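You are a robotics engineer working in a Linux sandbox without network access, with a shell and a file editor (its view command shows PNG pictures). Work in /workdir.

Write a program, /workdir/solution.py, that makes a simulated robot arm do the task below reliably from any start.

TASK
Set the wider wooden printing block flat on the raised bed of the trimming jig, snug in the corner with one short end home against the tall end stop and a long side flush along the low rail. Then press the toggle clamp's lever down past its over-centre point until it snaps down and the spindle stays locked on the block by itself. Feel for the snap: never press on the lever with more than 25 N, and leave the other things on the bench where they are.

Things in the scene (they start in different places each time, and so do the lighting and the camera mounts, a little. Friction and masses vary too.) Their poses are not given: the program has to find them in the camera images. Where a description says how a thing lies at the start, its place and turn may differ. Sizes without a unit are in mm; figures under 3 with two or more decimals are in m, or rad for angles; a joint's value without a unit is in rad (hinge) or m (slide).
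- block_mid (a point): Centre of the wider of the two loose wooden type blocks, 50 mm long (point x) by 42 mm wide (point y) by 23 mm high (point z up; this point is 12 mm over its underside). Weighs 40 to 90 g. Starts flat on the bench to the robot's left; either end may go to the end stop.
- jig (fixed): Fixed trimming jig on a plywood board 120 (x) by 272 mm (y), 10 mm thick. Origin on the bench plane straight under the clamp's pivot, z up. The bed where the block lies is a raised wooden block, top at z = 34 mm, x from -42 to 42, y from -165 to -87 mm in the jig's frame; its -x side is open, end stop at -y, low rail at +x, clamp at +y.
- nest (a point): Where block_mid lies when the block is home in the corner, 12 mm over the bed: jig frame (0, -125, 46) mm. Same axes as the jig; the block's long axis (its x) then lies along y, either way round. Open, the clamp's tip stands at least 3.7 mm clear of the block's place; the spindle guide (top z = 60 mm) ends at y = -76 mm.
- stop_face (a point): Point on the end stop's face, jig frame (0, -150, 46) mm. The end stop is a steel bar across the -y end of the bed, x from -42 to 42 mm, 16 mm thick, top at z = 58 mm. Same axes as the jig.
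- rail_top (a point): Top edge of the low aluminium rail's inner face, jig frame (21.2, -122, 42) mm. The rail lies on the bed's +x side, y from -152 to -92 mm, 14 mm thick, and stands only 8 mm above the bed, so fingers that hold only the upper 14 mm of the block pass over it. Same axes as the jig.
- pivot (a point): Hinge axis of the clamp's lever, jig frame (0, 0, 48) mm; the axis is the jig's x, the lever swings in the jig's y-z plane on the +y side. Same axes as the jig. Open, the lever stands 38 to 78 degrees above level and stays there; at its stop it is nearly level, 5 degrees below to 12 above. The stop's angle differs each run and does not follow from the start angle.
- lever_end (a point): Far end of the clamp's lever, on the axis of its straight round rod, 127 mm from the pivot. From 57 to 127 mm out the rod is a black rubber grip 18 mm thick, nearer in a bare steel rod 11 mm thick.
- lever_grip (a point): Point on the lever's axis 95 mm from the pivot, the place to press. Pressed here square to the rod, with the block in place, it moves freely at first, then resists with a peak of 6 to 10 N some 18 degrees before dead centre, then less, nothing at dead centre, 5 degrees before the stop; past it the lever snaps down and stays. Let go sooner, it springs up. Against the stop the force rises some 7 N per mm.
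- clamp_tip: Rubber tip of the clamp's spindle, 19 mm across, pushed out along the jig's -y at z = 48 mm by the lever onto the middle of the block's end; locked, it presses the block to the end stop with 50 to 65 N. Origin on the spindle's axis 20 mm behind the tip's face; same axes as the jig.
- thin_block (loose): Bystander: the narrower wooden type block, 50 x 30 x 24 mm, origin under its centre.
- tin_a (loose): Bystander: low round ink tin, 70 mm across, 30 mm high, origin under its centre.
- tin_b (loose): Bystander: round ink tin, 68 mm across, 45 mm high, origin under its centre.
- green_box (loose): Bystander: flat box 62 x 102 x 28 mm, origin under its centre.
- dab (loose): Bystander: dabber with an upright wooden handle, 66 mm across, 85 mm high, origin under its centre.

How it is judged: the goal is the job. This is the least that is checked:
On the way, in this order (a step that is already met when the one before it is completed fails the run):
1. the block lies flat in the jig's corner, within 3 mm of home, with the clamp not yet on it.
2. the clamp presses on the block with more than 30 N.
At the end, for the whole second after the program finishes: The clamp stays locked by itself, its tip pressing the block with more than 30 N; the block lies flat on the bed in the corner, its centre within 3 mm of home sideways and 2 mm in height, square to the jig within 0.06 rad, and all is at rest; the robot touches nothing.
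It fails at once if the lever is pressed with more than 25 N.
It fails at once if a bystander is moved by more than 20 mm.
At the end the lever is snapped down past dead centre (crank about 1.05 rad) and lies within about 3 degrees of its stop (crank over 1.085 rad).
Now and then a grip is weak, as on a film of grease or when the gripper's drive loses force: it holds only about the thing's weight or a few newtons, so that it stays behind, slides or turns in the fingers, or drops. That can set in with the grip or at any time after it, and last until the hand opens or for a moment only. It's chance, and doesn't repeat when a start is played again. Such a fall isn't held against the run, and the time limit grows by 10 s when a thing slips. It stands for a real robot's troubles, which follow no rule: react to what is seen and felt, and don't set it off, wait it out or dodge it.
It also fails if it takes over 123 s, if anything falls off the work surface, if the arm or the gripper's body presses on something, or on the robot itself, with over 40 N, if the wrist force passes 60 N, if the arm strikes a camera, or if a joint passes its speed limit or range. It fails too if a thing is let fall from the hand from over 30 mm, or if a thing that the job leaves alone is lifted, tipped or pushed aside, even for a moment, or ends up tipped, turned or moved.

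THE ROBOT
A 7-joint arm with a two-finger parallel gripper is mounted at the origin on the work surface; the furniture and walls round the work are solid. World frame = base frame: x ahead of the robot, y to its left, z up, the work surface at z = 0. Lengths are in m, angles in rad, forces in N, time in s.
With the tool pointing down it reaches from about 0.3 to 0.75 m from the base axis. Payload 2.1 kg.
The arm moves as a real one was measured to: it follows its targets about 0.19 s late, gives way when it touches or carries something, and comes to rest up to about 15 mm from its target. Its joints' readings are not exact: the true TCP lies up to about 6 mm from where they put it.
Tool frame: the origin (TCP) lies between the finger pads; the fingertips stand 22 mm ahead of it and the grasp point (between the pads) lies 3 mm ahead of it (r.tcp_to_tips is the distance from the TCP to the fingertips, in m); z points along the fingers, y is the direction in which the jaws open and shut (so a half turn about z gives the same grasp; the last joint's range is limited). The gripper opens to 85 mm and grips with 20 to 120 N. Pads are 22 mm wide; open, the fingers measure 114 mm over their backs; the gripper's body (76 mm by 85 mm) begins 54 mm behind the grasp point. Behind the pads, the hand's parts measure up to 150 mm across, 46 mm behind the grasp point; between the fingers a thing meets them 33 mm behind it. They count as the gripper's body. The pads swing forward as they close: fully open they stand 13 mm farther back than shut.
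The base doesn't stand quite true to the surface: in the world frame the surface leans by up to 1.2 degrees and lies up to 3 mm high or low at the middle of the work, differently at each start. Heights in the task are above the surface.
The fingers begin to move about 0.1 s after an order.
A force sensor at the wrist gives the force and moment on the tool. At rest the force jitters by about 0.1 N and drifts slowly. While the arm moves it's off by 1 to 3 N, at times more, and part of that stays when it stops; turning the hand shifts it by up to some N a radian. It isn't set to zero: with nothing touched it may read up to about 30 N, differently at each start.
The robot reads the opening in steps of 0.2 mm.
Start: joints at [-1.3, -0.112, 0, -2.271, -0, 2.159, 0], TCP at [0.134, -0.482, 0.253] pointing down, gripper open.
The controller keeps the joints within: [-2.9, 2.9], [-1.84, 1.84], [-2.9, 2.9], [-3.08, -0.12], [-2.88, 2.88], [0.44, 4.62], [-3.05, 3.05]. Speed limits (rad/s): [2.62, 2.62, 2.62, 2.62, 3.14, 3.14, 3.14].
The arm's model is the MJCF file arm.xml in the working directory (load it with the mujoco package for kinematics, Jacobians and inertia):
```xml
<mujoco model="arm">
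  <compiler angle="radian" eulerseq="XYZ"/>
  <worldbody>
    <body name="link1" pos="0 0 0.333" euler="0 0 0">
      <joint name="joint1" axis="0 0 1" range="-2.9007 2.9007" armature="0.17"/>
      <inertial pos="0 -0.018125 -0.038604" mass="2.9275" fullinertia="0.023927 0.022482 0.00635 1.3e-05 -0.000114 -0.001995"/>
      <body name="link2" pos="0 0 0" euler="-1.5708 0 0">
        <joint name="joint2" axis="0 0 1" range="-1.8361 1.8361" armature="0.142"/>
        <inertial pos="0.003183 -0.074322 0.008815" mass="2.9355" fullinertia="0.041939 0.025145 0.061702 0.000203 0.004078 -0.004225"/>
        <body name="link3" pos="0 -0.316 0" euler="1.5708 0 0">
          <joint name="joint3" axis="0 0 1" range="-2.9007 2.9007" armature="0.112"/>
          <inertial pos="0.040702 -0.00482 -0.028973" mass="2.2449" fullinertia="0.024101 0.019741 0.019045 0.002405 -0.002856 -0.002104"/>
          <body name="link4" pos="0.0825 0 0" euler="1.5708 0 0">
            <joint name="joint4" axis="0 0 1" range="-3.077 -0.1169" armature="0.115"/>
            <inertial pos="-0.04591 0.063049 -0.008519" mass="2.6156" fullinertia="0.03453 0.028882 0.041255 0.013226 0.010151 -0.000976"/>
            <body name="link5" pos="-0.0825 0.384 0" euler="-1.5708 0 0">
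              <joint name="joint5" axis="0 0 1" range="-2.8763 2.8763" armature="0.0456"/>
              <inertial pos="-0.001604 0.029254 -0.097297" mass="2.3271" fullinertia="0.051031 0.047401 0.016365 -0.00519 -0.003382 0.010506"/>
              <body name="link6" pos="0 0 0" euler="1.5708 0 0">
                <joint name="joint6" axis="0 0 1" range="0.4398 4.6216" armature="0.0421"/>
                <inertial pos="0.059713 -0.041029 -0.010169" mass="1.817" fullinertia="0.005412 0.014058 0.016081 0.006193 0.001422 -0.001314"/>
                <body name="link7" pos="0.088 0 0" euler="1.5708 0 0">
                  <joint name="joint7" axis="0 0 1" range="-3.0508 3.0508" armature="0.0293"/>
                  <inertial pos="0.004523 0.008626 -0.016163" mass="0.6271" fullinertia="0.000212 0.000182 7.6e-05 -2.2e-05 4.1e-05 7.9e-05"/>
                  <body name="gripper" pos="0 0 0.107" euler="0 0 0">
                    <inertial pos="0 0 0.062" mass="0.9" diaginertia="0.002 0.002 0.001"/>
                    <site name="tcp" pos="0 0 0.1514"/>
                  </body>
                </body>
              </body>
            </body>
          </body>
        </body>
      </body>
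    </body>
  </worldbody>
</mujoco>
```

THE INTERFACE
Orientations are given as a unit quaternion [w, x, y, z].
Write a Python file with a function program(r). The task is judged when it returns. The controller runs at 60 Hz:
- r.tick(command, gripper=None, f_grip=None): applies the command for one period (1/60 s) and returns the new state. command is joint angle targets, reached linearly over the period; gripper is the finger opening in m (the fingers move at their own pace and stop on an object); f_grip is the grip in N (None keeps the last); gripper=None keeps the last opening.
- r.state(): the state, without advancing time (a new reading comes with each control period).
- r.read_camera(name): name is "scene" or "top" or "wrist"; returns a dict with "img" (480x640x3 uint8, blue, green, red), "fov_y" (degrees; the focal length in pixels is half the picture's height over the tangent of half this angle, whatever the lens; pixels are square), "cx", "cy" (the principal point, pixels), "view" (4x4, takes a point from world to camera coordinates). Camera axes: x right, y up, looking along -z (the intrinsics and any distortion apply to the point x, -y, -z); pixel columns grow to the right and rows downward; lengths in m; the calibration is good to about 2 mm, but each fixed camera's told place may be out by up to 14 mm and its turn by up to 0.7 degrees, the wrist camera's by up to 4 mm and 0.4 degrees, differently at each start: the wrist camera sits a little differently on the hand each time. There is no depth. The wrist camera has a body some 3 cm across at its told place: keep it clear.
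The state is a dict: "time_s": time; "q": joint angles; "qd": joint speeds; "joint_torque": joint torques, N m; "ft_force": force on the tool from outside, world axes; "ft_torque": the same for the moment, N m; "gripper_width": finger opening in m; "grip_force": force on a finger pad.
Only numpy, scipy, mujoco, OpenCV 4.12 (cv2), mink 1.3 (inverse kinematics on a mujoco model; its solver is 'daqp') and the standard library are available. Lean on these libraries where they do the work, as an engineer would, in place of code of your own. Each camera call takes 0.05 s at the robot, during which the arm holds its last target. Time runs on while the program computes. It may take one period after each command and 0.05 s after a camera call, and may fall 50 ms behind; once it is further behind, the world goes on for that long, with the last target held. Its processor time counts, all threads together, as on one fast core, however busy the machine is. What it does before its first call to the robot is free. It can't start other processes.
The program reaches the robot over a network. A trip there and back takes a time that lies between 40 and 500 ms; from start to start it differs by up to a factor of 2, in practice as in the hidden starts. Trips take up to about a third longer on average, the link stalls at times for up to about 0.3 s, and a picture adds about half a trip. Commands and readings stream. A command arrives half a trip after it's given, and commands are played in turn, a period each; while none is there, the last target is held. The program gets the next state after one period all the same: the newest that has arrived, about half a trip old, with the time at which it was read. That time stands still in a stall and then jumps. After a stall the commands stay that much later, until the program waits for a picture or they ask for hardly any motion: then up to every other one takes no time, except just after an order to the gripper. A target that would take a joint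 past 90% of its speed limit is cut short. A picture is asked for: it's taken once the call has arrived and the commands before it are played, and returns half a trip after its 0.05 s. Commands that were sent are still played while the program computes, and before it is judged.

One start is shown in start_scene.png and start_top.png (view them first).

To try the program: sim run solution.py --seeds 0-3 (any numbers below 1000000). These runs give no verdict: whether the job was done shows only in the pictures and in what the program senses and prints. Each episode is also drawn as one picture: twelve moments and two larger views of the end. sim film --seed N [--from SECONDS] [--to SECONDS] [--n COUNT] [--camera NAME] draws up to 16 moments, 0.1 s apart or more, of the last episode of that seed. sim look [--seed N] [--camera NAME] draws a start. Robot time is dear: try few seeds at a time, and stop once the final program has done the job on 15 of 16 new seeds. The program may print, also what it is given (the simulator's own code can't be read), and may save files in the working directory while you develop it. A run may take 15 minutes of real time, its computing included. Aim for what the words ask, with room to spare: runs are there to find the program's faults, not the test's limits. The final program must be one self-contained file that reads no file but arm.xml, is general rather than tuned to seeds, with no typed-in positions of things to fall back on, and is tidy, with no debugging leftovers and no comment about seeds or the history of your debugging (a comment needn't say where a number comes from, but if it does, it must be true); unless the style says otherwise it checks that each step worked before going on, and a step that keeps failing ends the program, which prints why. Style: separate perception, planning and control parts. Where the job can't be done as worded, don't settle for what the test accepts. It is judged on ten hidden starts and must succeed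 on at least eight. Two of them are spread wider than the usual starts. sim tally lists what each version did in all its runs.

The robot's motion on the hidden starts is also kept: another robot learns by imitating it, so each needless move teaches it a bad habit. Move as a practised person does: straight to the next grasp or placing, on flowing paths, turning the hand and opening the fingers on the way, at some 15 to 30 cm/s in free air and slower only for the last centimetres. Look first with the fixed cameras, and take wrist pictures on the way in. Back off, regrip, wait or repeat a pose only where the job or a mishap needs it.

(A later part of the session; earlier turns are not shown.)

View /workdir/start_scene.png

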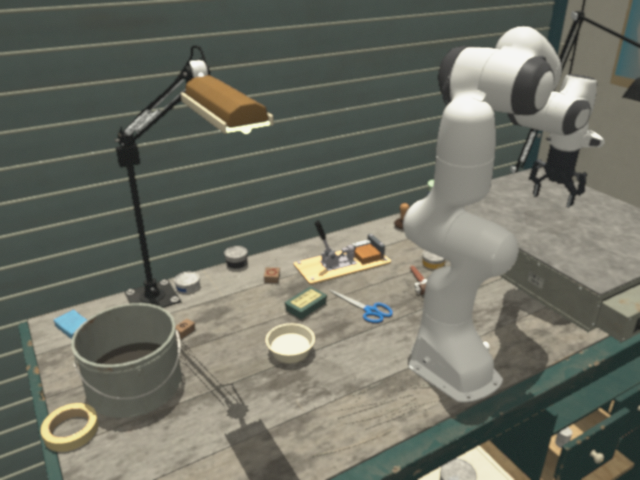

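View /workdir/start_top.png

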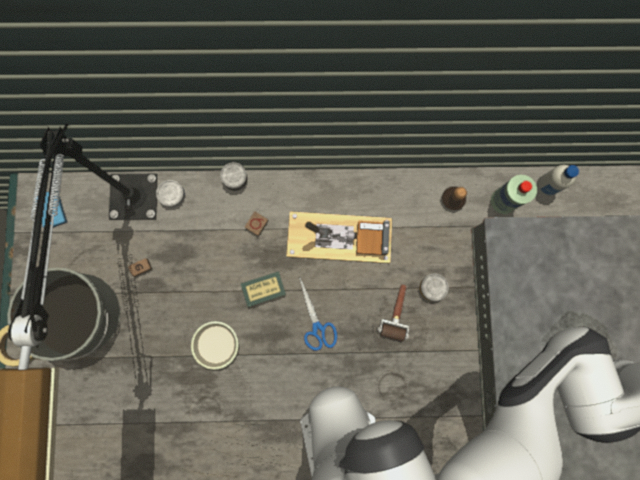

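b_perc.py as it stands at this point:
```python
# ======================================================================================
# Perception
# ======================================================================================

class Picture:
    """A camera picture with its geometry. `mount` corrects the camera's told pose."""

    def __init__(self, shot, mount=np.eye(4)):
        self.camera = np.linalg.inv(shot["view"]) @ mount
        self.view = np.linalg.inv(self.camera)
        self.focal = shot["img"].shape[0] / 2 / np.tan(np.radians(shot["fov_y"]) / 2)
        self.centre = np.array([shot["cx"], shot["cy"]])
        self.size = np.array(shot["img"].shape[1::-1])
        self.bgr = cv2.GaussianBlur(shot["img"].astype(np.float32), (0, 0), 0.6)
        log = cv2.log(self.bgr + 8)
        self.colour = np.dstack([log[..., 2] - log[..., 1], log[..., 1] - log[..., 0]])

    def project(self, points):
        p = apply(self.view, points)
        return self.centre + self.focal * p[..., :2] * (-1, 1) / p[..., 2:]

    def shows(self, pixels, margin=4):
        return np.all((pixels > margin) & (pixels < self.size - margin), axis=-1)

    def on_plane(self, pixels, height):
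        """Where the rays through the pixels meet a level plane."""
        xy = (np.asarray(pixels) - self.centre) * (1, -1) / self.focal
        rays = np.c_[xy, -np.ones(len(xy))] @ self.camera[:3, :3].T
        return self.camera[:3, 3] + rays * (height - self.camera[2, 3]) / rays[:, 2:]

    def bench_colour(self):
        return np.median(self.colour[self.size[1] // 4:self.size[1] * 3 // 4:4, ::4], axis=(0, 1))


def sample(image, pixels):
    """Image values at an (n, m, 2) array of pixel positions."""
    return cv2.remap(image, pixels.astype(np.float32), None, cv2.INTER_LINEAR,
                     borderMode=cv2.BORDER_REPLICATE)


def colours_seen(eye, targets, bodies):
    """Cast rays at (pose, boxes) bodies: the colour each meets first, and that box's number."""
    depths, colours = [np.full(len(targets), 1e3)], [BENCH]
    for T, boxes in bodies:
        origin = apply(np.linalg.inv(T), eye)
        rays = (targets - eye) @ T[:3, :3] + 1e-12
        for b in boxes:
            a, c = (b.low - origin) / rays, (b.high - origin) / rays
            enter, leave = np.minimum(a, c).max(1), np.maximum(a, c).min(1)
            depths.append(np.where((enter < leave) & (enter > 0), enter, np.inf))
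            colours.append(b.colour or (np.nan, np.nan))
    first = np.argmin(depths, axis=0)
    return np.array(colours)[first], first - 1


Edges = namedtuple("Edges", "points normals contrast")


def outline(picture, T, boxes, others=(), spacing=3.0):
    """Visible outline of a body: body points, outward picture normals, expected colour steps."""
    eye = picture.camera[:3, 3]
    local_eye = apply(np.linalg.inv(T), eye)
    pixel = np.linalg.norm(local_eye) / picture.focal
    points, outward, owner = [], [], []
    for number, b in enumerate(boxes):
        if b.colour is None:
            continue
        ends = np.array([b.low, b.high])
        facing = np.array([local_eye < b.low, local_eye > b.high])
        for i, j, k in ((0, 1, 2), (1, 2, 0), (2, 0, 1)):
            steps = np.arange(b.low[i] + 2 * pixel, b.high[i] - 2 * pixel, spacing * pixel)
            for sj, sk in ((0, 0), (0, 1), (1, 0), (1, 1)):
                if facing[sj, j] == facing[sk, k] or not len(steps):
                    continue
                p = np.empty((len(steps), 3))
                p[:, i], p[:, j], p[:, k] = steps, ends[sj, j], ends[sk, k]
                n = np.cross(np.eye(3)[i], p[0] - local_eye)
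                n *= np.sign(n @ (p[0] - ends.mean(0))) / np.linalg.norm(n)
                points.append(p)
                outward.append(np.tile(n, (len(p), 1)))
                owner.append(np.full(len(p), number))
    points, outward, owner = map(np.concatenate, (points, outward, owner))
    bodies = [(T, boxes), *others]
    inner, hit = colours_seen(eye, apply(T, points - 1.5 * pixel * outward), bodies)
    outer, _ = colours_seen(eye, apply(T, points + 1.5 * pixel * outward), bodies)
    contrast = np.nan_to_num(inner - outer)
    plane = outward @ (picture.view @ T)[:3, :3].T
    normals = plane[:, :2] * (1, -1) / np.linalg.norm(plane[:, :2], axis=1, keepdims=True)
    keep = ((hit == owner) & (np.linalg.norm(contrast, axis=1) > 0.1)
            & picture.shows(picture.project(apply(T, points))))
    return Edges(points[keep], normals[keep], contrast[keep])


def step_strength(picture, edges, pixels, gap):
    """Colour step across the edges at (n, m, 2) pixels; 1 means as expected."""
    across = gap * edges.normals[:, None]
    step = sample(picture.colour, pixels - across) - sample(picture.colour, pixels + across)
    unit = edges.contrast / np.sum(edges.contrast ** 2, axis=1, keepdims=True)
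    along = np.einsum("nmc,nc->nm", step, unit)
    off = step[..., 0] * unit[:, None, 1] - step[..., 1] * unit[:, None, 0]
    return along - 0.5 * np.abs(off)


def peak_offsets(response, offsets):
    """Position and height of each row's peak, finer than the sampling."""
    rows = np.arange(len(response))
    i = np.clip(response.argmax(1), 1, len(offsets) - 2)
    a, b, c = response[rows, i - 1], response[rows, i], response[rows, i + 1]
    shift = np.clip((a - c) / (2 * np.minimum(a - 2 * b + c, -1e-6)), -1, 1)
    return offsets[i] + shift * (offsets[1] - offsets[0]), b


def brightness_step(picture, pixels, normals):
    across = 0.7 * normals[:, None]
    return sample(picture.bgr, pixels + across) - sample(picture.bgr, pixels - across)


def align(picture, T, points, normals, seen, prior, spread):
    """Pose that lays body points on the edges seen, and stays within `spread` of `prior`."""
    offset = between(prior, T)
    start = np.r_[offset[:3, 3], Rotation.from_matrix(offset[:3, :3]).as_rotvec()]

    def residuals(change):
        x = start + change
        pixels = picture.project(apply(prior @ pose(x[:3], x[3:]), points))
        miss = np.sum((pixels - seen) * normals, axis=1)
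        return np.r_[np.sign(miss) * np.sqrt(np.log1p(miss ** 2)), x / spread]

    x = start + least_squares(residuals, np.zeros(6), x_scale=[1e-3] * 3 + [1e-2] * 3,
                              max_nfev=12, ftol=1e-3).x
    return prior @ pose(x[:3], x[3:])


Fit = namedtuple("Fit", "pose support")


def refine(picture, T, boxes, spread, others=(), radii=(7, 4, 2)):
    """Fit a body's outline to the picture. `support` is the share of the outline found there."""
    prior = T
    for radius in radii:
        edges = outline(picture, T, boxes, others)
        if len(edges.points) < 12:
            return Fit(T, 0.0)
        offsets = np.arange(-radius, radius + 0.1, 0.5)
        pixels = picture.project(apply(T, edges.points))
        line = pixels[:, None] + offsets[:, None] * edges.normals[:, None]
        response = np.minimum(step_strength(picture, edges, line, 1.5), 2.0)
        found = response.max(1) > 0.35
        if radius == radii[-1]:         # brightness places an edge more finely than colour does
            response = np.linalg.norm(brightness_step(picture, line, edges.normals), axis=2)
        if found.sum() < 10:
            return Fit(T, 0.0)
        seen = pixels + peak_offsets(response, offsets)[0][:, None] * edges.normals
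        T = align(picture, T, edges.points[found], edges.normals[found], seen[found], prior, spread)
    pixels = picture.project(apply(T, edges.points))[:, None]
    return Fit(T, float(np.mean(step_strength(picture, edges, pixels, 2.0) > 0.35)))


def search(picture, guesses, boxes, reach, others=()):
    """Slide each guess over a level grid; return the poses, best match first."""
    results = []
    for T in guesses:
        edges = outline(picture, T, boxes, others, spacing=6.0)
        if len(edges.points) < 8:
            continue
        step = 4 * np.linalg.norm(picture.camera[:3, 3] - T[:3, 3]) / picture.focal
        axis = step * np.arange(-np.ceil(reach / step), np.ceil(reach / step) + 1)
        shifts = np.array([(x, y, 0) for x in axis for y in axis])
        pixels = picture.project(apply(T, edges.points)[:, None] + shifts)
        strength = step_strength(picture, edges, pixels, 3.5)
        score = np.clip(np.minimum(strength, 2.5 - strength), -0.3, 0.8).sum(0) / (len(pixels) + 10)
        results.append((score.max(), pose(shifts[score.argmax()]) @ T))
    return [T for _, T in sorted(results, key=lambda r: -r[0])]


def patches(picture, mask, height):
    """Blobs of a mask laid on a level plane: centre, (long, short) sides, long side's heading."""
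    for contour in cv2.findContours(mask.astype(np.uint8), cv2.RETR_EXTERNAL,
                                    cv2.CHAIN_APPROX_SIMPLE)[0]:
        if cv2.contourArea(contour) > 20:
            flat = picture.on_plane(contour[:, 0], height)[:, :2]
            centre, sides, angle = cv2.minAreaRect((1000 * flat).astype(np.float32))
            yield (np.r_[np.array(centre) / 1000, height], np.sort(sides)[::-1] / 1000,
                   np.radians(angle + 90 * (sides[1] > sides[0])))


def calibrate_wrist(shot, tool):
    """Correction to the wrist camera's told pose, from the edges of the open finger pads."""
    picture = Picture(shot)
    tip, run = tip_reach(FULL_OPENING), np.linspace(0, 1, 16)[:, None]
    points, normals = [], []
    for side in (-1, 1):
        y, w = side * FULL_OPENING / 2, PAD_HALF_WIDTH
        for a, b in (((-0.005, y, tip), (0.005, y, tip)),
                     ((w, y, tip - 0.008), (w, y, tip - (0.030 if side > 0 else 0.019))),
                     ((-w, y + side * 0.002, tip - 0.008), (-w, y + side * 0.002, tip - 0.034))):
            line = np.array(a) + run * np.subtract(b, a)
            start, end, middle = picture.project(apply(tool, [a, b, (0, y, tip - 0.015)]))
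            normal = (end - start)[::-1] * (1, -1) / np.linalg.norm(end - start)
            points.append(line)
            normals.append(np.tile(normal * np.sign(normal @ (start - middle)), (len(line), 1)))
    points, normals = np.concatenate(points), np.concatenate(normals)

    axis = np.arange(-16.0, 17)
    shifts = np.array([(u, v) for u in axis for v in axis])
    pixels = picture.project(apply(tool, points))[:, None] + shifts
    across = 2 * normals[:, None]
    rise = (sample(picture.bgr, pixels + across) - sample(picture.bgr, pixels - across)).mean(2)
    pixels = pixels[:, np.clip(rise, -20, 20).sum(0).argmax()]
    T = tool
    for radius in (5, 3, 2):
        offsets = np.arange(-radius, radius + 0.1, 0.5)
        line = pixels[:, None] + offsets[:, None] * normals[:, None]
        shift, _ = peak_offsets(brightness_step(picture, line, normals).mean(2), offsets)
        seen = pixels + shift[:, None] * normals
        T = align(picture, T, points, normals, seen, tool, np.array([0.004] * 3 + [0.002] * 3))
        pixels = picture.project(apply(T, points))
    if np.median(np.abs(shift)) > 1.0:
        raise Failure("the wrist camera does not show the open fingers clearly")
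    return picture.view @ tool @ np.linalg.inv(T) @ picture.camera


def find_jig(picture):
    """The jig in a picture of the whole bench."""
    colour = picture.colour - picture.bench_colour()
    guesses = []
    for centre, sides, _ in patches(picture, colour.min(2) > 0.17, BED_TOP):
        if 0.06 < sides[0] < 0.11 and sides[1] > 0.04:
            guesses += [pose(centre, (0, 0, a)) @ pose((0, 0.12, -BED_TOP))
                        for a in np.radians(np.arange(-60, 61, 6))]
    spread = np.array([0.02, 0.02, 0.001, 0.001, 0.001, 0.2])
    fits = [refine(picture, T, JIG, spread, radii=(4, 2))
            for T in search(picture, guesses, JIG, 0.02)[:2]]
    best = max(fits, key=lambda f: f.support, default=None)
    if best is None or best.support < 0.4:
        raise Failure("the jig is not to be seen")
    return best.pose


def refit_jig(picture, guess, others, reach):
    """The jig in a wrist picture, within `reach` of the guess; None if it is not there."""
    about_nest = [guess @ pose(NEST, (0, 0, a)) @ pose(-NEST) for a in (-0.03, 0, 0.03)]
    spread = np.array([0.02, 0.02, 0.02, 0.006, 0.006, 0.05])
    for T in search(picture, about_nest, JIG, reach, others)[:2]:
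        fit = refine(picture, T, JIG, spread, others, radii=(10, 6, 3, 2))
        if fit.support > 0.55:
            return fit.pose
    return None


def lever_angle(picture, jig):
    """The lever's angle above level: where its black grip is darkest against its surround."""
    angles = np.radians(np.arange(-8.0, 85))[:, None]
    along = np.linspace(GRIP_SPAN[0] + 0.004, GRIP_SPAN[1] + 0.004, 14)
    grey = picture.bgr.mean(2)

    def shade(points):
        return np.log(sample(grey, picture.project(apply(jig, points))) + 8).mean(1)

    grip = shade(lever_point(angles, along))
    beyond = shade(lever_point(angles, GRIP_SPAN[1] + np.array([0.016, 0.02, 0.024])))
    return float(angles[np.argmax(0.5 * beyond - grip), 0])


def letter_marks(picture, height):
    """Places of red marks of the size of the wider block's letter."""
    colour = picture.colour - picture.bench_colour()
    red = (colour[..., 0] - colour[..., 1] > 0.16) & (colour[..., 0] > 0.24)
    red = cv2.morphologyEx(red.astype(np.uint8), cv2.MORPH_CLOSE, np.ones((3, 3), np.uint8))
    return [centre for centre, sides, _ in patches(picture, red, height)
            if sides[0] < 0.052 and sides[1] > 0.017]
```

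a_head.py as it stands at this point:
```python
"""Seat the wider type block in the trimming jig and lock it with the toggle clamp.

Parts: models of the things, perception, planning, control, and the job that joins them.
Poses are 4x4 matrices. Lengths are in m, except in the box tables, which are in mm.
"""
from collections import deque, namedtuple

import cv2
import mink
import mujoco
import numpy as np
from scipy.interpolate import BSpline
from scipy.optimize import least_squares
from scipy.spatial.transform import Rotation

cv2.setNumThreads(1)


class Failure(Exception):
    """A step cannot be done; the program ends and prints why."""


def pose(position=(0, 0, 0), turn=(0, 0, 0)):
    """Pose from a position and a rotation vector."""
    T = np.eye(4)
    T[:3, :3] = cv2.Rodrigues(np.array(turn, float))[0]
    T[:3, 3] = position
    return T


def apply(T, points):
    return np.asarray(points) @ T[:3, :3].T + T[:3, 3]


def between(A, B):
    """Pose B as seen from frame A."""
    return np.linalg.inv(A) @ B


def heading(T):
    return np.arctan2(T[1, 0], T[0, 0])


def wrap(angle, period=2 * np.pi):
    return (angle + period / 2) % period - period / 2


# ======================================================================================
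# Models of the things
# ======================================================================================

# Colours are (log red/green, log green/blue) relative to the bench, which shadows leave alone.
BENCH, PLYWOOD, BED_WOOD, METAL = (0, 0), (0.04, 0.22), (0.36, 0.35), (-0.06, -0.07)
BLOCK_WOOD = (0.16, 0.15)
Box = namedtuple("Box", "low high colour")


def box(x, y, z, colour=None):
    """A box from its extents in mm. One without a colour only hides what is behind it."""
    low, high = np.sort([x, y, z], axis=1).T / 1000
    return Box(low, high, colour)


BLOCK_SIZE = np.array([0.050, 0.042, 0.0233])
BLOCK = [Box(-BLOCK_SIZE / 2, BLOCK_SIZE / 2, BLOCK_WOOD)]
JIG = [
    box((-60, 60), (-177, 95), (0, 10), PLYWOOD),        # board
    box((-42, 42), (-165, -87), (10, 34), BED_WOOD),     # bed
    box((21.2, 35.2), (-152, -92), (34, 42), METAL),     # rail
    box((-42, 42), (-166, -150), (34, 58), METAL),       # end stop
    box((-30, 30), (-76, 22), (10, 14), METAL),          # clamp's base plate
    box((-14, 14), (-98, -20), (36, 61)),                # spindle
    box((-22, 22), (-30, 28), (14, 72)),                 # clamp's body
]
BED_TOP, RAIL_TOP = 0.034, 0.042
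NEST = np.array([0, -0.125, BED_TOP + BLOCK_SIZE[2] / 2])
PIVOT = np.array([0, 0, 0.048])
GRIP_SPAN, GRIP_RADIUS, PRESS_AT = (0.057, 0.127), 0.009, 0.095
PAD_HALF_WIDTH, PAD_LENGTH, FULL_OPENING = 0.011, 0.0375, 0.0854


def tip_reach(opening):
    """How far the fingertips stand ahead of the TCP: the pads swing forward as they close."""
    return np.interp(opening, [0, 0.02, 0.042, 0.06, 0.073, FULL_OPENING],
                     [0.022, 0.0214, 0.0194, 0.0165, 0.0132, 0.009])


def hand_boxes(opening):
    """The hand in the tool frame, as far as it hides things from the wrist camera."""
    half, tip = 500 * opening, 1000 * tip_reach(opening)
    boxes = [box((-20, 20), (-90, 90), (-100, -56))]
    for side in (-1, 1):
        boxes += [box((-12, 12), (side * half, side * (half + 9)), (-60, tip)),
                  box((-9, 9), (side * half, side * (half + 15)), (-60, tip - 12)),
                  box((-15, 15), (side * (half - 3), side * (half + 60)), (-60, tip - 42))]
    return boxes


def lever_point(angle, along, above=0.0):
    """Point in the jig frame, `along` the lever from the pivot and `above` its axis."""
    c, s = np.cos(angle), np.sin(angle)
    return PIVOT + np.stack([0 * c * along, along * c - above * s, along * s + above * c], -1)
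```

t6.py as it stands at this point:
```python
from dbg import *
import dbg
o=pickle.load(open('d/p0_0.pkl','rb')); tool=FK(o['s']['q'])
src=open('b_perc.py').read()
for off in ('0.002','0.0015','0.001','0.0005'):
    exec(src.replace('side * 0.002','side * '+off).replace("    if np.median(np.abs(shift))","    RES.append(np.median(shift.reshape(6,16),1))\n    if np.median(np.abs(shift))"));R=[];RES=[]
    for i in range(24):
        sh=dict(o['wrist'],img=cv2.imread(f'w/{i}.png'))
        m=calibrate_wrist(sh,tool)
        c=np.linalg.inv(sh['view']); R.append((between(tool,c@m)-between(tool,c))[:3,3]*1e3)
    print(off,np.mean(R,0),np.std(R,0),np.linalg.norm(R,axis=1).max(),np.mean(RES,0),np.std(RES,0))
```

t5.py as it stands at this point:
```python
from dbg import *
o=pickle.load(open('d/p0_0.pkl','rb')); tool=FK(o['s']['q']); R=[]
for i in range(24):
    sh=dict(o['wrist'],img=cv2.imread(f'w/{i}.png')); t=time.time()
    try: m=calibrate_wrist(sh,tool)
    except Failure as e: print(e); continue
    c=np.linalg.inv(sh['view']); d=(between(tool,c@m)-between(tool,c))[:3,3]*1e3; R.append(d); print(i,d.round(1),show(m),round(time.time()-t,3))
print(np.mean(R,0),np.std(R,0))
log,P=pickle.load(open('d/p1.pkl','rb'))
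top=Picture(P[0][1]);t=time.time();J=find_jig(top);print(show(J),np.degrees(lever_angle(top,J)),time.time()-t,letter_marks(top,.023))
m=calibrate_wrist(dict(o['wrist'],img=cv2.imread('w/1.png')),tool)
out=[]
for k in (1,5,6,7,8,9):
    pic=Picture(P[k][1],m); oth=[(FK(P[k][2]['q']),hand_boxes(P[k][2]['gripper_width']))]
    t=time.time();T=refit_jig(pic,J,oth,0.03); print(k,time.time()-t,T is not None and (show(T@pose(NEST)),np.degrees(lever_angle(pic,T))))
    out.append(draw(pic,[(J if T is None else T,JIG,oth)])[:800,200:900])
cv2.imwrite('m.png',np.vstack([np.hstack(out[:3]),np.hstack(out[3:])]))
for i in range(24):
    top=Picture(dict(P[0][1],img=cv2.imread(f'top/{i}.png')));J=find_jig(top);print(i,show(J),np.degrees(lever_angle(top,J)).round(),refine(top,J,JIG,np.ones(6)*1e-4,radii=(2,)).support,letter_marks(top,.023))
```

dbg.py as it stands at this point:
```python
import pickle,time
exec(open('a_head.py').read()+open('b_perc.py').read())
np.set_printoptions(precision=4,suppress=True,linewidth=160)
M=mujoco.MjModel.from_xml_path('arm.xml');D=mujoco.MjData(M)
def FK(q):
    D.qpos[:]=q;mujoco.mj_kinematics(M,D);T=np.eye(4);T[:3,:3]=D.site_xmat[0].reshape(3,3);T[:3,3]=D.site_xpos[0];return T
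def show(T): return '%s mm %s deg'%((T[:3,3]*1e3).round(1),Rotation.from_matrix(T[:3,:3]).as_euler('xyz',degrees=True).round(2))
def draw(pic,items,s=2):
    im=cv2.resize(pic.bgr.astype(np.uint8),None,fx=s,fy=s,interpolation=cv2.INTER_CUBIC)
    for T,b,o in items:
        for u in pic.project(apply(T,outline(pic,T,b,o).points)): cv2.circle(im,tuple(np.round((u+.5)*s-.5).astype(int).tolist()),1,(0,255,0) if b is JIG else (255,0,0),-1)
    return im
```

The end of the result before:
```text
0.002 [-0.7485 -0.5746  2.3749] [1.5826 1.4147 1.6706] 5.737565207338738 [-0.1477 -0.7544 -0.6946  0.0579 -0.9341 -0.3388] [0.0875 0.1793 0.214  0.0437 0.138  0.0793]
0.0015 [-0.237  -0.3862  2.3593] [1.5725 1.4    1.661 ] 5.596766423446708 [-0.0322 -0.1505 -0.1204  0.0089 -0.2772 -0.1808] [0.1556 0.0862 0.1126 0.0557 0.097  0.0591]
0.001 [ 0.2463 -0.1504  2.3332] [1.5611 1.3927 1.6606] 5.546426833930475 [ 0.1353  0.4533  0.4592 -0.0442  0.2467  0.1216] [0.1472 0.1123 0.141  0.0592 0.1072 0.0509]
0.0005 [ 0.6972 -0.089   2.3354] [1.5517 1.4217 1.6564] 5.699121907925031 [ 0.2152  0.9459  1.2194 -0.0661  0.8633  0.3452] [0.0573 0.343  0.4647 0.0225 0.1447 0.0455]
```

```bash
cd /workdir; python - <<'E'
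s=open('b_perc.py').read()
s=s.replace("side * 0.002","side * PAD_RUBBER").replace("tip, run = tip_reach(FULL_OPENING),","tip, run = tip_reach(FULL_OPENING) - PAD_EDGE_SETBACK,")
s+='''

def locate_block(picture, near, reach, floors, others=(), tilt=0.008):
    """The wider block, within `reach` of a place and resting at about one of the `floors`."""
    colour = picture.colour - picture.bench_colour()
    wood = cv2.morphologyEx((colour[..., 0] > 0.08).astype(np.uint8), cv2.MORPH_OPEN,
                            np.ones((3, 3), np.uint8))
    spread = np.array([0.02, 0.02, 0.012, tilt, tilt, 0.3])

    def wood_patches(_, height):
        return [centre for centre, sides, _ in patches(picture, wood, height)
                if sides[0] < 0.075 and sides[1] > 0.036]

    for clue in (letter_marks, wood_patches):
        guesses = [pose(place - (0, 0, BLOCK_SIZE[2] / 2), (0, 0, turn))
                   for floor in floors for place in clue(picture, floor + BLOCK_SIZE[2])
                   if np.linalg.norm(place[:2] - near[:2]) < reach
                   for turn in np.radians(np.arange(0, 180, 15))]
        fits = [refine(picture, T, BLOCK, spread, others)
                for T in search(picture, guesses, BLOCK, 0.006, others)[:3]]
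        best = max(fits, key=lambda f: f.support, default=None)
        if best is not None and best.support > 0.6:
            return best.pose
    return None


def refit_held(picture, tool, held, others):
    """The block's pose in the tool frame. Between the pads it can only slide and pitch."""
    spread = np.array([0.01, 0.001, 0.006, 0.005, 0.1, 0.008])
    fit = refine(picture, tool @ held, BLOCK, spread, others, radii=(10, 5, 3, 2))
    if fit.support < 0.7:
        slipped = [tool @ held @ pose((0, 0, -drop), (0, pitch, 0))
                   for drop in (0, 0.006) for pitch in np.radians(np.arange(-60, 61, 12))]
        fits = [refine(picture, T, BLOCK, spread, others)
                for T in search(picture, slipped, BLOCK, 0.01, others)[:3]]
        fit = max([fit, *fits], key=lambda f: f.support)
    return between(tool, fit.pose) if fit.support > 0.5 else None


'''
open('b_perc.py','w').write(s)
s=open('a_head.py').read()
s=s.replace("PAD_HALF_WIDTH, PAD_LENGTH, FULL_OPENING = 0.011, 0.0375, 0.0854","PAD_HALF_WIDTH, PAD_RUBBER, FULL_OPENING = 0.011, 0.0013, 0.0854\nPAD_EDGE_SETBACK = 0.0023       # the pad's front edge shows this far behind the fingertip")
s=s.replace("from scipy.interpolate import BSpline\n","")
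open('a_head.py','w').write(s)
E
cat > c_plan.py <<'E'
# ======================================================================================
# Planning
# ======================================================================================

RATE = 60
FAST, NEAR, SLOW = 0.27, 0.12, 0.05     # m/s: in free air, close to things, last centimetres
TURN_RATE = 1.3                         # rad/s
HAND_DOWN = np.diag([1.0, -1, -1, 1])
BLOCK_OPENING, PRESS_OPENING = 0.057, 0.008
HOLD_DEPTH = 0.011                      # fingertips below the block's top: clear of the rail
CARRY_HEIGHT = 0.087                    # of the block's centre over the bench
OVER_LEVER = 0.225                      # TCP height that clears the open lever
LEVER_BERTH = 0.10                      # TCP distance that keeps the hand off the lever
INNER_REACH = 0.315
ENTRY = np.array([-0.035, -0.118, NEST[2]])     # on the bed, clear of end stop and clamp tip

# Pose to pass, speed on the way there, and the force to exert there on the surroundings.
Waypoint = namedtuple("Waypoint", "pose speed push", defaults=[(0, 0, 0)])


def upright(position, yaw):
    """The hand pointing straight down."""
    return pose(position, (0, 0, yaw)) @ HAND_DOWN


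def raised(T, height):
    return pose((0, 0, height)) @ T


def trajectory(start, push, waypoints, blend):
    """Pose and push for each period: straight legs, rounded off over `blend` seconds."""
    def coordinates(T, force, yaw_before):
        yaw, pitch, roll = Rotation.from_matrix((T @ HAND_DOWN)[:3, :3]).as_euler("ZYX")
        return np.r_[T[:3, 3], yaw_before + wrap(yaw - yaw_before), pitch, roll, force]

    knots, times = [coordinates(start, push, 0.0)], [0.0]
    for point in waypoints:
        knots.append(coordinates(point.pose, point.push, knots[-1][3]))
        leg = knots[-1] - knots[-2]
        times.append(times[-1] + max(np.linalg.norm(leg[:3]) / point.speed,
                                     np.linalg.norm(leg[3:6]) / TURN_RATE, 0.05))
    window = np.hanning(int(blend * RATE) + 2)[1:-1]
    clock = np.arange(1 - len(window), times[-1] * RATE + len(window)) / RATE
    path = np.column_stack([np.convolve(np.interp(clock, times, k), window / window.sum(), "valid")
                            for k in np.transpose(knots)])
    poses = np.tile(np.eye(4), (len(path), 1, 1))
    poses[:, :3, :3] = Rotation.from_euler("ZYX", path[:, 3:6]).as_matrix()
    poses[:, :3, 3] = path[:, :3]
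    return zip(poses @ HAND_DOWN, path[:, 6:])


def turning_through(start, places, goal):
    """Waypoints through `places` to the goal, with the hand's turn shared out along the way."""
    corners = np.array([start[:3, 3], *places, goal[:3, 3]])
    run = np.cumsum(np.linalg.norm(np.diff(corners, axis=0), axis=1))
    turn = wrap(heading(goal) - heading(start))
    return [Waypoint(upright(place, heading(start) + turn * done / run[-1]), FAST)
            for place, done in zip(places, run)] + [Waypoint(goal, FAST)]


def lever_distance(jig, lever, a, b):
    """Least level distance between the lever and the straight way from a to b."""
    way = apply(np.linalg.inv(jig), np.linspace(a, b, 40))
    end = GRIP_SPAN[1] * np.cos(lever)
    return np.hypot(way[:, 0], way[:, 1] - np.clip(way[:, 1], 0, end)).min()


def sweep(start, goal, jig, lever):
    """The empty hand's way to a goal: an arc about the base, high where it passes the lever."""
    a, b = start[:3, 3], goal[:3, 3]
    share = np.linspace(0, 1, 2 + int(np.linalg.norm(b - a) / 0.05))[1:-1]
    bearing = np.interp(share, (0, 1), np.arctan2([a[1], b[1]], [a[0], b[0]]))
    radius = np.interp(share, (0, 1), np.hypot([a[0], b[0]], [a[1], b[1]]))
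    radius -= 0.4 * share * (1 - share) * np.minimum(radius - 0.4, np.linalg.norm(b - a) / 4)
    places = np.c_[radius * np.cos(bearing), radius * np.sin(bearing),
                   np.interp(share, (0, 1), (a[2], b[2]))]
    tops = [0.0] + [i for i, p in zip(share, places)
                    if lever_distance(jig, lever, p, p) < LEVER_BERTH + 0.03] + [1.0]
    heights = [a[2]] + [max(OVER_LEVER, a[2] + i * (b[2] - a[2])) for i in tops[1:-1]] + [b[2]]
    places[:, 2] = np.interp(share, tops, heights)
    return turning_through(start, places, goal)


def around_lever(start, goal, jig, lever):
    """A low way to the goal on the robot's side of the lever; over it if there is no room."""
    a, b = start[:3, 3], goal[:3, 3]
    end = GRIP_SPAN[1] * np.cos(lever)
    ring = [(LEVER_BERTH * np.cos(t), end * (np.sin(t) > 0) + LEVER_BERTH * np.sin(t), 0)
            for t in np.radians([60, 90, 120, 150, 179, 181, 210])]
    ahead = [np.r_[p[:2] * max(1, INNER_REACH / np.linalg.norm(p[:2])), b[2]]
             for p in apply(jig, ring)] + [b]
    berth = min(0.88 * LEVER_BERTH, lever_distance(jig, lever, a, a) - 0.003)
    places = [a]
    while ahead:
        free = [i for i, p in enumerate(ahead) if lever_distance(jig, lever, places[-1], p) > berth]
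        if not free:
            high = OVER_LEVER + 0.015
            return turning_through(start, [np.r_[a[:2], high], np.r_[b[:2], high]], goal)
        places.append(ahead[free[-1]])
        ahead = ahead[free[-1] + 1:]
    return turning_through(start, places[1:-1], goal)


def facing_end_stop(jig):
    """Hand heading at the jig: jaws across the bed, the wrist camera on the clamp's side."""
    return heading(jig) - np.pi / 2


def turned_for_grasp(block, jig):
    """The block's pose with the end ahead that leaves the hand the least turning in all."""
    halfway = (facing_end_stop(jig) + np.arctan2(block[1, 3], block[0, 3])) / 2
    return block @ pose(turn=(0, 0, np.pi * (np.cos(heading(block) - halfway) < 0)))


def grasp_pose(block):
    """Jaws across the block's width, holding only its upper part."""
    height = BLOCK_SIZE[2] / 2 - HOLD_DEPTH + tip_reach(BLOCK_SIZE[1])
    return block @ pose((0, 0, height)) @ HAND_DOWN


def viewing_pose(block, height):
    """Over the block, a little past it so that it shows in front of the fingers."""
    return upright(apply(block, (0.01, 0, 0)) + (0, 0, height), heading(block))


def block_in_jig(jig, place):
    """The block lying square in the jig at a place given in the jig's frame."""
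    return jig @ pose(place, (0, 0, -np.pi / 2))


def seating_path(jig, held, start_x):
    """Slide the block along the end stop up to the rail, bearing lightly on the bed."""
    def at(x, y, push):
        tool = block_in_jig(jig, (x, y, NEST[2])) @ np.linalg.inv(held)
        return Waypoint(tool, SLOW, jig[:3, :3] @ push)

    return [at(start_x + 0.003, NEST[1] - 0.001, (0, -2.0, -1.5)),
            at(0.002, NEST[1] - 0.001, (2.0, -2.5, -1.5)),
            at(0.003, NEST[1] - 0.001, (5.0, -4.5, -2.5))]


def pressing_pose(jig, angle):
    """Hand pose that lays the fingertips' edge on the grip of the lever at this angle."""
    edge = lever_point(angle, PRESS_AT, GRIP_RADIUS - 0.001)
    offset = (0, -PAD_HALF_WIDTH * np.clip(angle / 0.3, 0, 1), tip_reach(PRESS_OPENING))
    return upright(apply(jig, edge + offset), facing_end_stop(jig))


def pressed_angle(jig, tool):
    """The lever angle for which `pressing_pose` comes closest to this hand pose."""
    _, y, z = between(jig, tool)[:3, 3] - PIVOT
    angle = 0.3
    for _ in range(4):
        edge = y + PAD_HALF_WIDTH * np.clip(angle / 0.3, 0, 1), z - tip_reach(PRESS_OPENING)
        angle = np.arctan2(edge[1], edge[0]) - np.arctan2(GRIP_RADIUS - 0.001, PRESS_AT)
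    return angle


E
cat > d_ctrl.py <<'E'
# ======================================================================================
# Control
# ======================================================================================

# The arm's servo as estimated from its joint torques: it is soft and its joints stick.
JOINT_STIFFNESS = np.diag([33.0, 48, 59, 24, 25, 32, 22])     # N m / rad
TOOL_STIFFNESS = 300.0                                        # N / m
JOINT_FRICTION = np.array([0.5, 1.0, 0.5, 0.85, 0.3, 0.55, 0.35])    # N m
TOOL_LIFT = np.array([0, 0, 1.5])                             # N the servo falls short by
GRIP_FORCE = 60.0
BUMP_FORCE = 20.0


class Arm:
    """Streams tool poses to the robot, allowing for joint friction, and reads its senses."""

    def __init__(self, robot):
        self.robot = robot
        self.model = mujoco.MjModel.from_xml_path("arm.xml")
        self.data = mujoco.MjData(self.model)
        self.config = mink.Configuration(self.model)
        self.reach = mink.FrameTask("tcp", "site", position_cost=1.0, orientation_cost=0.3)
        self.posture = mink.PostureTask(self.model, cost=[0, 0, 0.02, 0, 0, 0, 0])
        self.posture.set_target(np.zeros(7))
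        self.limits = [mink.ConfigurationLimit(self.model, min_distance_from_limits=0.06),
                       mink.VelocityLimit(self.model, {f"joint{i}": 2.0 for i in range(1, 8)})]
        self.state = robot.state()
        self.config.update(self.state["q"])
        self.target, self.push = self.tool, np.zeros(3)
        self.sliding = np.zeros(7)
        self.opening = None
        self.forces = deque([self.state["ft_force"]], maxlen=6)
        self.zero = self.state["ft_force"]

    @property
    def tool(self):
        """The tool's pose by the latest joint readings."""
        self.data.qpos[:] = self.state["q"]
        mujoco.mj_kinematics(self.model, self.data)
        T = pose(self.data.site_xpos[0])
        T[:3, :3] = self.data.site_xmat[0].reshape(3, 3)
        return T

    @property
    def width(self):
        return self.state["gripper_width"]

    @property
    def force(self):
        """Smoothed force on the tool since the last `tare`."""
        return np.mean(self.forces, axis=0) - self.zero

    def tare(self):
        self.zero = np.mean(self.forces, axis=0)

    def step(self, target, push=(0, 0, 0)):
        """One period towards a pose, pressing on the surroundings with `push`."""
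        self.target, self.push = target, np.array(push, float)
        self.reach.set_target(mink.SE3.from_matrix(target))
        velocity = mink.solve_ik(self.config, [self.reach, self.posture], 1 / RATE, "daqp",
                                 damping=1e-8, limits=self.limits)
        self.config.integrate_inplace(velocity, 1 / RATE)
        self.sliding = np.clip(self.sliding + np.clip(velocity / RATE / 0.001, -0.25, 0.25), -1, 1)
        jacobian = np.zeros((3, 7))
        mujoco.mj_jacSite(self.model, self.config.data, jacobian, None, 0)
        torque = JOINT_FRICTION * self.sliding + jacobian.T @ (self.push + TOOL_LIFT)
        stiffness = JOINT_STIFFNESS + TOOL_STIFFNESS * jacobian.T @ jacobian
        command = self.config.q + np.linalg.solve(stiffness, torque)
        self.state = self.robot.tick(command, self.opening, GRIP_FORCE)
        self.forces.append(self.state["ft_force"])

    def follow(self, waypoints, blend=0.5, until=None):
        """Pass through the waypoints. Brakes and returns False as soon as `until()` holds."""
        for target, push in trajectory(self.target, self.push, waypoints, blend):
            before = self.target
            self.step(target, push)
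            if np.linalg.norm(self.force) > BUMP_FORCE:
                self.yield_to_contact()
                raise Failure("the hand ran into something")
            if until is not None and until():
                for share in np.linspace(1, 0, 12):
                    self.step(pose(share * (target - before)[:3, 3]) @ self.target)
                return False
        return True

    def yield_to_contact(self):
        """Give up any pressure by making the pose the hand has its target."""
        for target, push in trajectory(self.target, self.push, [Waypoint(self.tool, FAST)], 0.15):
            self.step(target, push)

    def hold(self, seconds, until=None):
        """Keep the target; returns True as soon as `until()` holds."""
        for _ in range(round(seconds * RATE)):
            self.step(self.target, self.push)
            if until is not None and until():
                return True
        return False

    def settle(self):
        """Keep the target until the readings show that the hand has come to rest."""
        self.hold(0.15)
        times = deque(maxlen=5)

        def at_rest():
            if np.abs(self.state["qd"]).max() > 0.012:
                times.clear()
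            elif self.state["time_s"] not in times:
                times.append(self.state["time_s"])
            return len(times) == times.maxlen

        self.hold(1.5, at_rest)

    def photograph(self, camera):
        shot = self.robot.read_camera(camera)
        self.state = self.robot.state()
        self.forces.extend([self.state["ft_force"]] * self.forces.maxlen)
        return shot


E
cat > e_job.py <<'E'
# ======================================================================================
# The job
# ======================================================================================

ATTEMPTS = 5
HOME_TOLERANCE, SQUARE_TOLERANCE = 0.0018, 0.04


class Job:
    def __init__(self, robot):
        self.arm = Arm(robot)
        self.mount = self.hand_eye = None       # wrist camera: correction, and pose on the hand
        self.jig = self.lever = None
        self.jig_doubt = 0.04                   # how far the jig may be from where it is thought

    def run(self):
        block = self.approach(self.survey())
        for _ in range(ATTEMPTS):
            block = self.bring_home(block)
            if self.is_home(block):
                break
        else:
            raise Failure("the block could not be seated in the corner")
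        self.lock_clamp()

    # ---- looking ----

    def survey(self):
        """Find the jig, its lever and the block from above, and calibrate the wrist camera."""
        top = Picture(self.arm.photograph("top"))
        self.jig = find_jig(top)
        self.lever = lever_angle(top, self.jig)
        block = locate_block(top, self.jig[:3, 3] + (0, 0.3, 0), 0.5, [0.0])
        if block is None:
            raise Failure("the wider block is not to be seen")
        shot = self.arm.photograph("wrist")
        self.mount = calibrate_wrist(shot, self.arm.tool)
        self.hand_eye = between(Picture(shot, self.mount).camera, self.arm.tool)
        return block

    def look(self):
        """A wrist picture, the tool's pose in it, and the hand as a body that hides things."""
        self.arm.hold(0.15)
        picture = Picture(self.arm.photograph("wrist"), self.mount)
        self.arm.tare()
        tool = picture.camera @ self.hand_eye
        return picture, tool, (tool, hand_boxes(self.arm.width))

    def update_jig(self, picture, others):
        jig = refit_jig(picture, self.jig, others, self.jig_doubt)
        if jig is None:
            raise Failure("the jig is not where it was first seen")
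        self.jig, self.jig_doubt = jig, 0.006

    def approach(self, rough):
        """Go over the block that the top camera saw, and measure it from there."""
        arm = self.arm
        arm.opening = BLOCK_OPENING
        view = viewing_pose(turned_for_grasp(rough, self.jig), 0.10)
        arm.follow(sweep(arm.target, view, self.jig, self.lever), blend=0.7)
        picture, _, hand = self.look()
        block = locate_block(picture, rough[:3, 3], 0.06, [0.0], [hand])
        if block is None:
            raise Failure("the wrist camera does not find the block")
        self.jig = pose(block[:3, 3] - rough[:3, 3]) @ self.jig    # the top camera's error
        self.jig_doubt = 0.022
        return block

    def find_again(self, place):
        """Look for a block that left the hand near `place`."""
        arm = self.arm
        arm.opening = BLOCK_OPENING
        floors = self.jig[2, 3] + np.array([0.003, 0.03])
        for height in (0.13, 0.25):
            here = arm.target
            view = viewing_pose(pose(np.r_[place[:2], self.jig[2, 3]], (0, 0, heading(here))),
                                height)
            rise = max(0.0, min(view[2, 3], here[2, 3] + 0.04) - here[2, 3])
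            arm.follow([Waypoint(raised(here, rise), NEAR)]
                       + sweep(raised(here, rise), view, self.jig, self.lever))
            picture, _, hand = self.look()
            block = locate_block(picture, place, 0.3, floors, [hand, (self.jig, JIG)], tilt=0.1)
            if block is not None:
                return block
        raise Failure("the block was dropped and is not to be found lying flat")

    # ---- placing the block ----

    def is_home(self, block):
        local = between(self.jig, block)
        miss = local[:3, 3] - NEST
        return (np.linalg.norm(miss[:2]) < HOME_TOLERANCE and abs(miss[2]) < 0.003
                and abs(wrap(heading(local) + np.pi / 2, np.pi)) < SQUARE_TOLERANCE
                and local[2, 2] > np.cos(0.08))

    def lost_block(self):
        return self.arm.width < BLOCK_SIZE[1] - 0.004

    def bring_home(self, block):
        """One try at taking the block to the corner. Returns where it is seen afterwards."""
        arm = self.arm
        block = turned_for_grasp(block, self.jig)
        held = self.grasp(block)
        if held is not None:
            held = self.carry(held)
        if held is None:
            print("The block slipped from the fingers; looking for it.")
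            return self.find_again(arm.tool[:3, 3])
        self.seat(held)
        return self.release_and_check()

    def grasp(self, block):
        """Take the block; returns its pose in the tool frame, or None if the jaws missed it."""
        arm = self.arm
        goal = grasp_pose(block)
        arm.follow([Waypoint(goal @ pose((0, 0, -0.035)), 0.18),
                    Waypoint(goal @ pose((0, 0, -0.008)), NEAR), Waypoint(goal, SLOW)], blend=0.4)
        arm.hold(0.15)
        arm.opening = 0.0
        arm.hold(0.25)
        widths = deque(maxlen=4)

        def closed():
            widths.append(arm.width)
            return widths[0] < BLOCK_SIZE[1] + 0.002 and len(widths) == 4 and np.ptp(widths) < 5e-4

        if not arm.hold(1.5, closed) or self.lost_block():
            return None
        seen = between(arm.tool, block)
        pitch = np.arctan2(-seen[2, 0], seen[0, 0])
        return pose((seen[0, 3], 0, seen[2, 3]), (0, pitch, 0)) @ HAND_DOWN

    def carry(self, held):
        """Bring the block over the bed; returns how it is held there, or None if it is lost."""
        arm = self.arm
        over_bed = block_in_jig(self.jig, np.r_[ENTRY[:2], CARRY_HEIGHT])
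        goal = upright(grasp_pose(over_bed)[:3, 3], facing_end_stop(self.jig))
        lifted = upright(np.r_[arm.target[:2, 3], goal[2, 3]], heading(arm.target))
        path = [Waypoint(lifted, 0.18)] + around_lever(lifted, goal, self.jig, self.lever)
        if not arm.follow(path, blend=0.55, until=self.lost_block):
            return None
        picture, tool, hand = self.look()
        if self.lost_block():
            return None
        self.update_jig(picture, [hand, (tool @ held, BLOCK)])
        return refit_held(picture, tool, held, [hand, (self.jig, JIG)])

    def seat(self, held):
        """Lower the block onto the open side of the bed and slide it into the corner."""
        arm = self.arm
        entry = block_in_jig(self.jig, ENTRY) @ np.linalg.inv(held)
        path = [Waypoint(raised(entry, 0.027), NEAR), Waypoint(raised(entry, 0.008), NEAR),
                Waypoint(entry, SLOW)] + seating_path(self.jig, held, ENTRY[0])
        arm.follow(path, blend=0.35)
        arm.settle()

    def release_and_check(self):
        """Ease off, let go, rise, and see how the block lies."""
        arm = self.arm
        here = arm.tool
        arm.follow([Waypoint(here, NEAR, 0.25 * arm.push)], blend=0.15)
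        arm.opening = BLOCK_OPENING
        arm.hold(0.3)
        view = upright(apply(self.jig, NEST + (0, -0.005, 0.07)), facing_end_stop(self.jig))
        arm.follow([Waypoint(raised(here, 0.025), NEAR), Waypoint(view, 0.18)], blend=0.35)
        picture, _, hand = self.look()
        home = block_in_jig(self.jig, NEST)
        self.update_jig(picture, [hand, (home, BLOCK)])
        others = [hand, (self.jig, JIG)]
        on_bed = np.array([0.01, 0.01, 0.0003, 0.003, 0.003, 0.1])
        fit = refine(picture, block_in_jig(self.jig, NEST), BLOCK, on_bed, others)
        if fit.support > 0.75:
            return fit.pose
        block = locate_block(picture, home[:3, 3], 0.1, [self.jig[2, 3] + BED_TOP], others, 0.1)
        return self.find_again(home[:3, 3]) if block is None else block

    # ---- locking the clamp ----

    def lock_clamp(self):
        arm = self.arm
        arm.opening = PRESS_OPENING
        angle = self.lever + np.radians(9)
        behind = pressing_pose(self.jig, angle + 0.25)
        arc = np.linspace(angle, np.radians(30), 8)
        path = [Waypoint(raised(arm.target, 0.015), FAST), Waypoint(behind, FAST)]
        arm.follow(path + [Waypoint(pressing_pose(self.jig, a), 0.08) for a in arc], blend=0.4)
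        angle = arc[-1]
        peak, dip = 0.0, None
        for _ in range(10 * RATE):
            felt = pressed_angle(self.jig, arm.tool)
            force = arm.force @ self.jig[:3, :3] @ (0, np.sin(felt), np.cos(felt))
            if dip is None:
                peak = max(peak, force)
                if peak > 4 and force < 0.4 * peak:
                    dip = force
            else:
                dip = min(dip, force)
                if force > dip + 4:
                    break
            if force > 17:
                break
            lead = min(0.03, (max(force, 0) + 8) / 550) / PRESS_AT
            angle = min(angle, max(angle - 0.035 / PRESS_AT / RATE, felt - lead))
            arm.step(pressing_pose(self.jig, angle))
        print("peak", peak, "dip", dip, "force", force, "angle", np.degrees(felt))
        arm.follow([Waypoint(raised(arm.tool, 0.06), NEAR)], blend=0.3)
        picture, _, hand = self.look()
        print("lever", np.degrees(lever_angle(picture, self.jig)))


def program(r):
    try:
        Job(r).run()
    except Failure as failure:
        print(f"Stopped: {failure}.")
    else:
        print("The block is seated and the clamp is locked.")
E
cat > f_dev.py <<'E'


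_program = program
def program(r):
    import pickle, time, sys
    log, pics, ev = [], [], []
    class R:
        tcp_to_tips = r.tcp_to_tips
        def state(s): return r.state()
        def tick(s, c, g=None, f=None):
            st = r.tick(c, g, f); a = sys._getframe(1).f_locals['self']
            log.append((np.array(c), st, a.target.copy(), a.push.copy(), a.config.q.copy(), a.zero.copy(), g)); return st
        def read_camera(s, n):
            c = r.read_camera(n); pics.append((n, c, r.state(), len(log))); return c
    def fm(T):
        if not isinstance(T, np.ndarray): return T
        return '%s %s' % ((T[:3,3]*1e3).round(1), Rotation.from_matrix(T[:3,:3]).as_euler('xyz', degrees=True).round(1))
    def trace(name):
        f = getattr(Job, name)
        def g(self, *a, **k):
            i = len(log); out = f(self, *a, **k)
            ev.append((name, i, len(log), len(pics), out, self.jig, self.mount, self.lever))
            extra = ''
            if name == 'survey': extra = 'jig %s lever %.0f' % (fm(self.jig), np.degrees(self.lever))
            if name == 'carry': extra = 'jig ' + fm(self.jig)
            if name == 'seat': extra = 'blk %s F %s' % (fm(between(block_in_jig(self.jig, NEST), self.arm.tool @ a[0])), (self.arm.force @ self.jig[:3,:3]).round(1))
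            if name == 'release_and_check': extra = 'rel ' + fm(between(block_in_jig(self.jig, NEST), out))
            if name == 'grasp': extra = 'err %s gf %.0f' % (fm(between(self.arm.target, self.arm.tool)), self.arm.state['grip_force'])
            print('%.1f' % self.arm.state['time_s'], name, fm(out), extra); return out
        setattr(Job, name, g)
    for n in ('survey', 'approach', 'find_again', 'grasp', 'carry', 'seat', 'release_and_check', 'lock_clamp'): trace(n)
    try: _program(R())
    finally:
        key = 'd/r%05d.pkl' % (abs(pics[0][1]['view'][0,3]*1e7) % 1e5); print(key)
        pickle.dump((log, pics, ev), open(key, 'wb'))
E
cat > mk.sh <<'E'
cat a_head.py b_perc.py c_plan.py d_ctrl.py e_job.py > solution.py; cat solution.py f_dev.py > dev.py
E
sh mk.sh; sed -i "s/exec(open('a_head.py').read()+open('b_perc.py').read())/exec(compile(open('solution.py').read(),'solution.py','exec'))/" dbg.py
cat > t7.py <<'E'
from dbg import *
o=pickle.load(open('d/p0_0.pkl','rb')); tool=FK(o['s']['q'])
log,P=pickle.load(open('d/p1.pkl','rb'))
m=calibrate_wrist(dict(o['wrist'],img=cv2.imread('w/1.png')),tool)
for k in (2,3,4):
    pic=Picture(P[k][1],m); oth=[(FK(P[k][2]['q']),hand_boxes(P[k][2]['gripper_width']))]
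    t=time.time();T=locate_block(pic,np.array([.36,.36,0]),0.06,[0.],oth); print(k,time.time()-t,show(T))
class Fake:
    def __init__(s): s.s=dict(o['s']); s.q=[]
    def state(s): return s.s
    def tick(s,c,g,f): s.q.append(c); s.s=dict(s.s,q=c); return s.s
for i in range(24):
    top=Picture(dict(P[0][1],img=cv2.imread(f'top/{i}.png')));J=find_jig(top);lv=lever_angle(top,J);t=time.time();B=locate_block(top,J[:3,3]+(0,.3,0),.5,[0.]);t=time.time()-t
    f=Fake();a=Arm(f);B=turned_for_grasp(B,J);t1=time.time();a.follow(sweep(a.target,viewing_pose(B,.1),J,lv),.7);n=len(f.q);t1=(time.time()-t1)/n
    goal=upright(grasp_pose(block_in_jig(J,np.r_[ENTRY[:2],CARRY_HEIGHT]))[:3,3],facing_end_stop(J)); L=upright(np.r_[B[:2,3],goal[2,3]],heading(B))
    p=around_lever(L,goal,J,lv);a.follow([Waypoint(L,.1)]+p);q=np.array(f.q)
    print(i,show(B),round(t,2),round(t1,4),n/60,len(p),p[0].pose[2,3].round(2),q[:,3].min().round(2),np.abs(np.diff(q,axis=0)).max().round(3)*60,min(lever_distance(J,lv,FK(x)[:3,3],FK(x)[:3,3]) for x in q[n::5]).round(3))
E
python t7.py
```

```text
2 0.24537444114685059 [358.7 340.8  14.9] mm [ 0.03  0.08 -7.25] deg
3 0.24419760704040527 [358.  341.4  16.2] mm [ 0.04  0.16 -7.2 ] deg
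4 0.22325944900512695 [358.2 341.4  15.8] mm [-0.06  0.33 -7.2 ] deg
0 [431.4 346.4  15.9] mm [-0.    0.04  6.91] deg 0.21 0.0006 4.6 2 0.11 -2.75 0.6599999999999999 0.09
1 [343.8 357.5  12.9] mm [ 0.02 -0.   -4.95] deg 0.19 0.0006 4.666666666666667 2 0.11 -2.8 0.72 0.086
2 [483.4 304.6  10.2] mm [  0.04   0.01 -28.41] deg 0.13 0.0003 4.516666666666667 2 0.11 -2.75 0.72 0.085
3 [439.5 245.6  10. ] mm [  0.02   0.01 -15.99] deg 0.12 0.0003 4.133333333333334 2 0.11 -2.7 0.72 0.087
4 [477.5 363.6  13.3] mm [  0.01  -0.   -32.37] deg 0.12 0.0003 4.683333333333334 3 0.11 -2.83 0.84 0.089
5 [471.  284.9  10.8] mm [-0.01 -0.01 32.06] deg 0.12 0.0003 4.416666666666667 3 0.11 -2.89 1.02 0.088
6 [435.4 457.9   7.5] mm [ 0.04  0.01 10.1 ] deg 0.15 0.0004 5.15 2 0.11 -2.57 0.72 0.088
7 [359.9 338.6  12.3] mm [ 0.02  0.04 -3.01] deg 0.13 0.0006 4.566666666666666 2 0.11 -2.63 0.72 0.094
8 [449.6 356.3  11.6] mm [ 0.    0.01 12.78] deg 0.2 0.0006 4.75 3 0.11 -2.84 0.84 0.085
9 [494.1 251.1   8.6] mm [ 0.01  0.   -4.35] deg 0.17 0.0006 4.3 2 0.11 -2.74 0.72 0.085
10 [484.7 268.7  12.2] mm [-0.01  0.01  3.27] deg 0.2 0.0006 4.316666666666666 2 0.11 -2.69 0.6599999999999999 0.085
11 [305.1 392.7  11.7] mm [  0.04  -0.02 -34.33] deg 0.18 0.0006 4.8 2 0.11 -2.98 0.84 0.093
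12 [486.5 175.   10.3] mm [  0.01   0.01 -20.88] deg 0.22 0.0006 4.033333333333333 3 0.11 -2.92 0.8999999999999999 0.084
13 [405.1 396.7  10. ] mm [  0.01   0.03 -32.49] deg 0.17 0.0006 4.816666666666666 2 0.11 -2.86 0.72 0.085
14 [480.4 196.3  15.9] mm [ -0.05   0.   -17.98] deg 0.18 0.0006 4.1 3 0.11 -2.81 0.8999999999999999 0.085
15 [460.7 170.4  13.3] mm [ -0.01   0.   -27.01] deg 0.18 0.0006 3.966666666666667 3 0.11 -2.91 0.84 0.083
16 [403.  397.    4.3] mm [ 0.02 -0.05 12.43] deg 0.19 0.0006 4.866666666666666 3 0.11 -2.76 0.72 0.089
17 [454.6 224.   12.4] mm [ -0.01  -0.01 -24.57] deg 0.17 0.0006 4.2 3 0.11 -2.8 0.72 0.086
18 [550.8 310.1   9.6] mm [ 0.01  0.   -2.58] deg 0.2 0.0006 4.65 3 0.11 -2.63 0.8999999999999999 0.085
19 [456.  317.4   9.2] mm [ 0.02 -0.   13.76] deg 0.22 0.0006 4.516666666666667 2 0.11 -2.83 0.72 0.085
20 [483.1 352.2  10.7] mm [ 0.01  0.   16.71] deg 0.17 0.0006 4.683333333333334 2 0.11 -2.67 0.6599999999999999 0.086
21 [451.2 333.1  13.2] mm [  0.02  -0.05 -44.79] deg 0.22 0.0006 4.6 3 0.11 -2.91 0.84 0.093
22 [401.6 249.   12.4] mm [-0.    0.01 -6.15] deg 0.2 0.0006 4.183333333333334 3 0.11 -2.88 0.72 0.087
23 [408.8 281.7  12.8] mm [  0.04   0.02 -26.95] deg 0.21 0.0006 4.333333333333333 2 0.11 -2.88 0.72 0.09
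```

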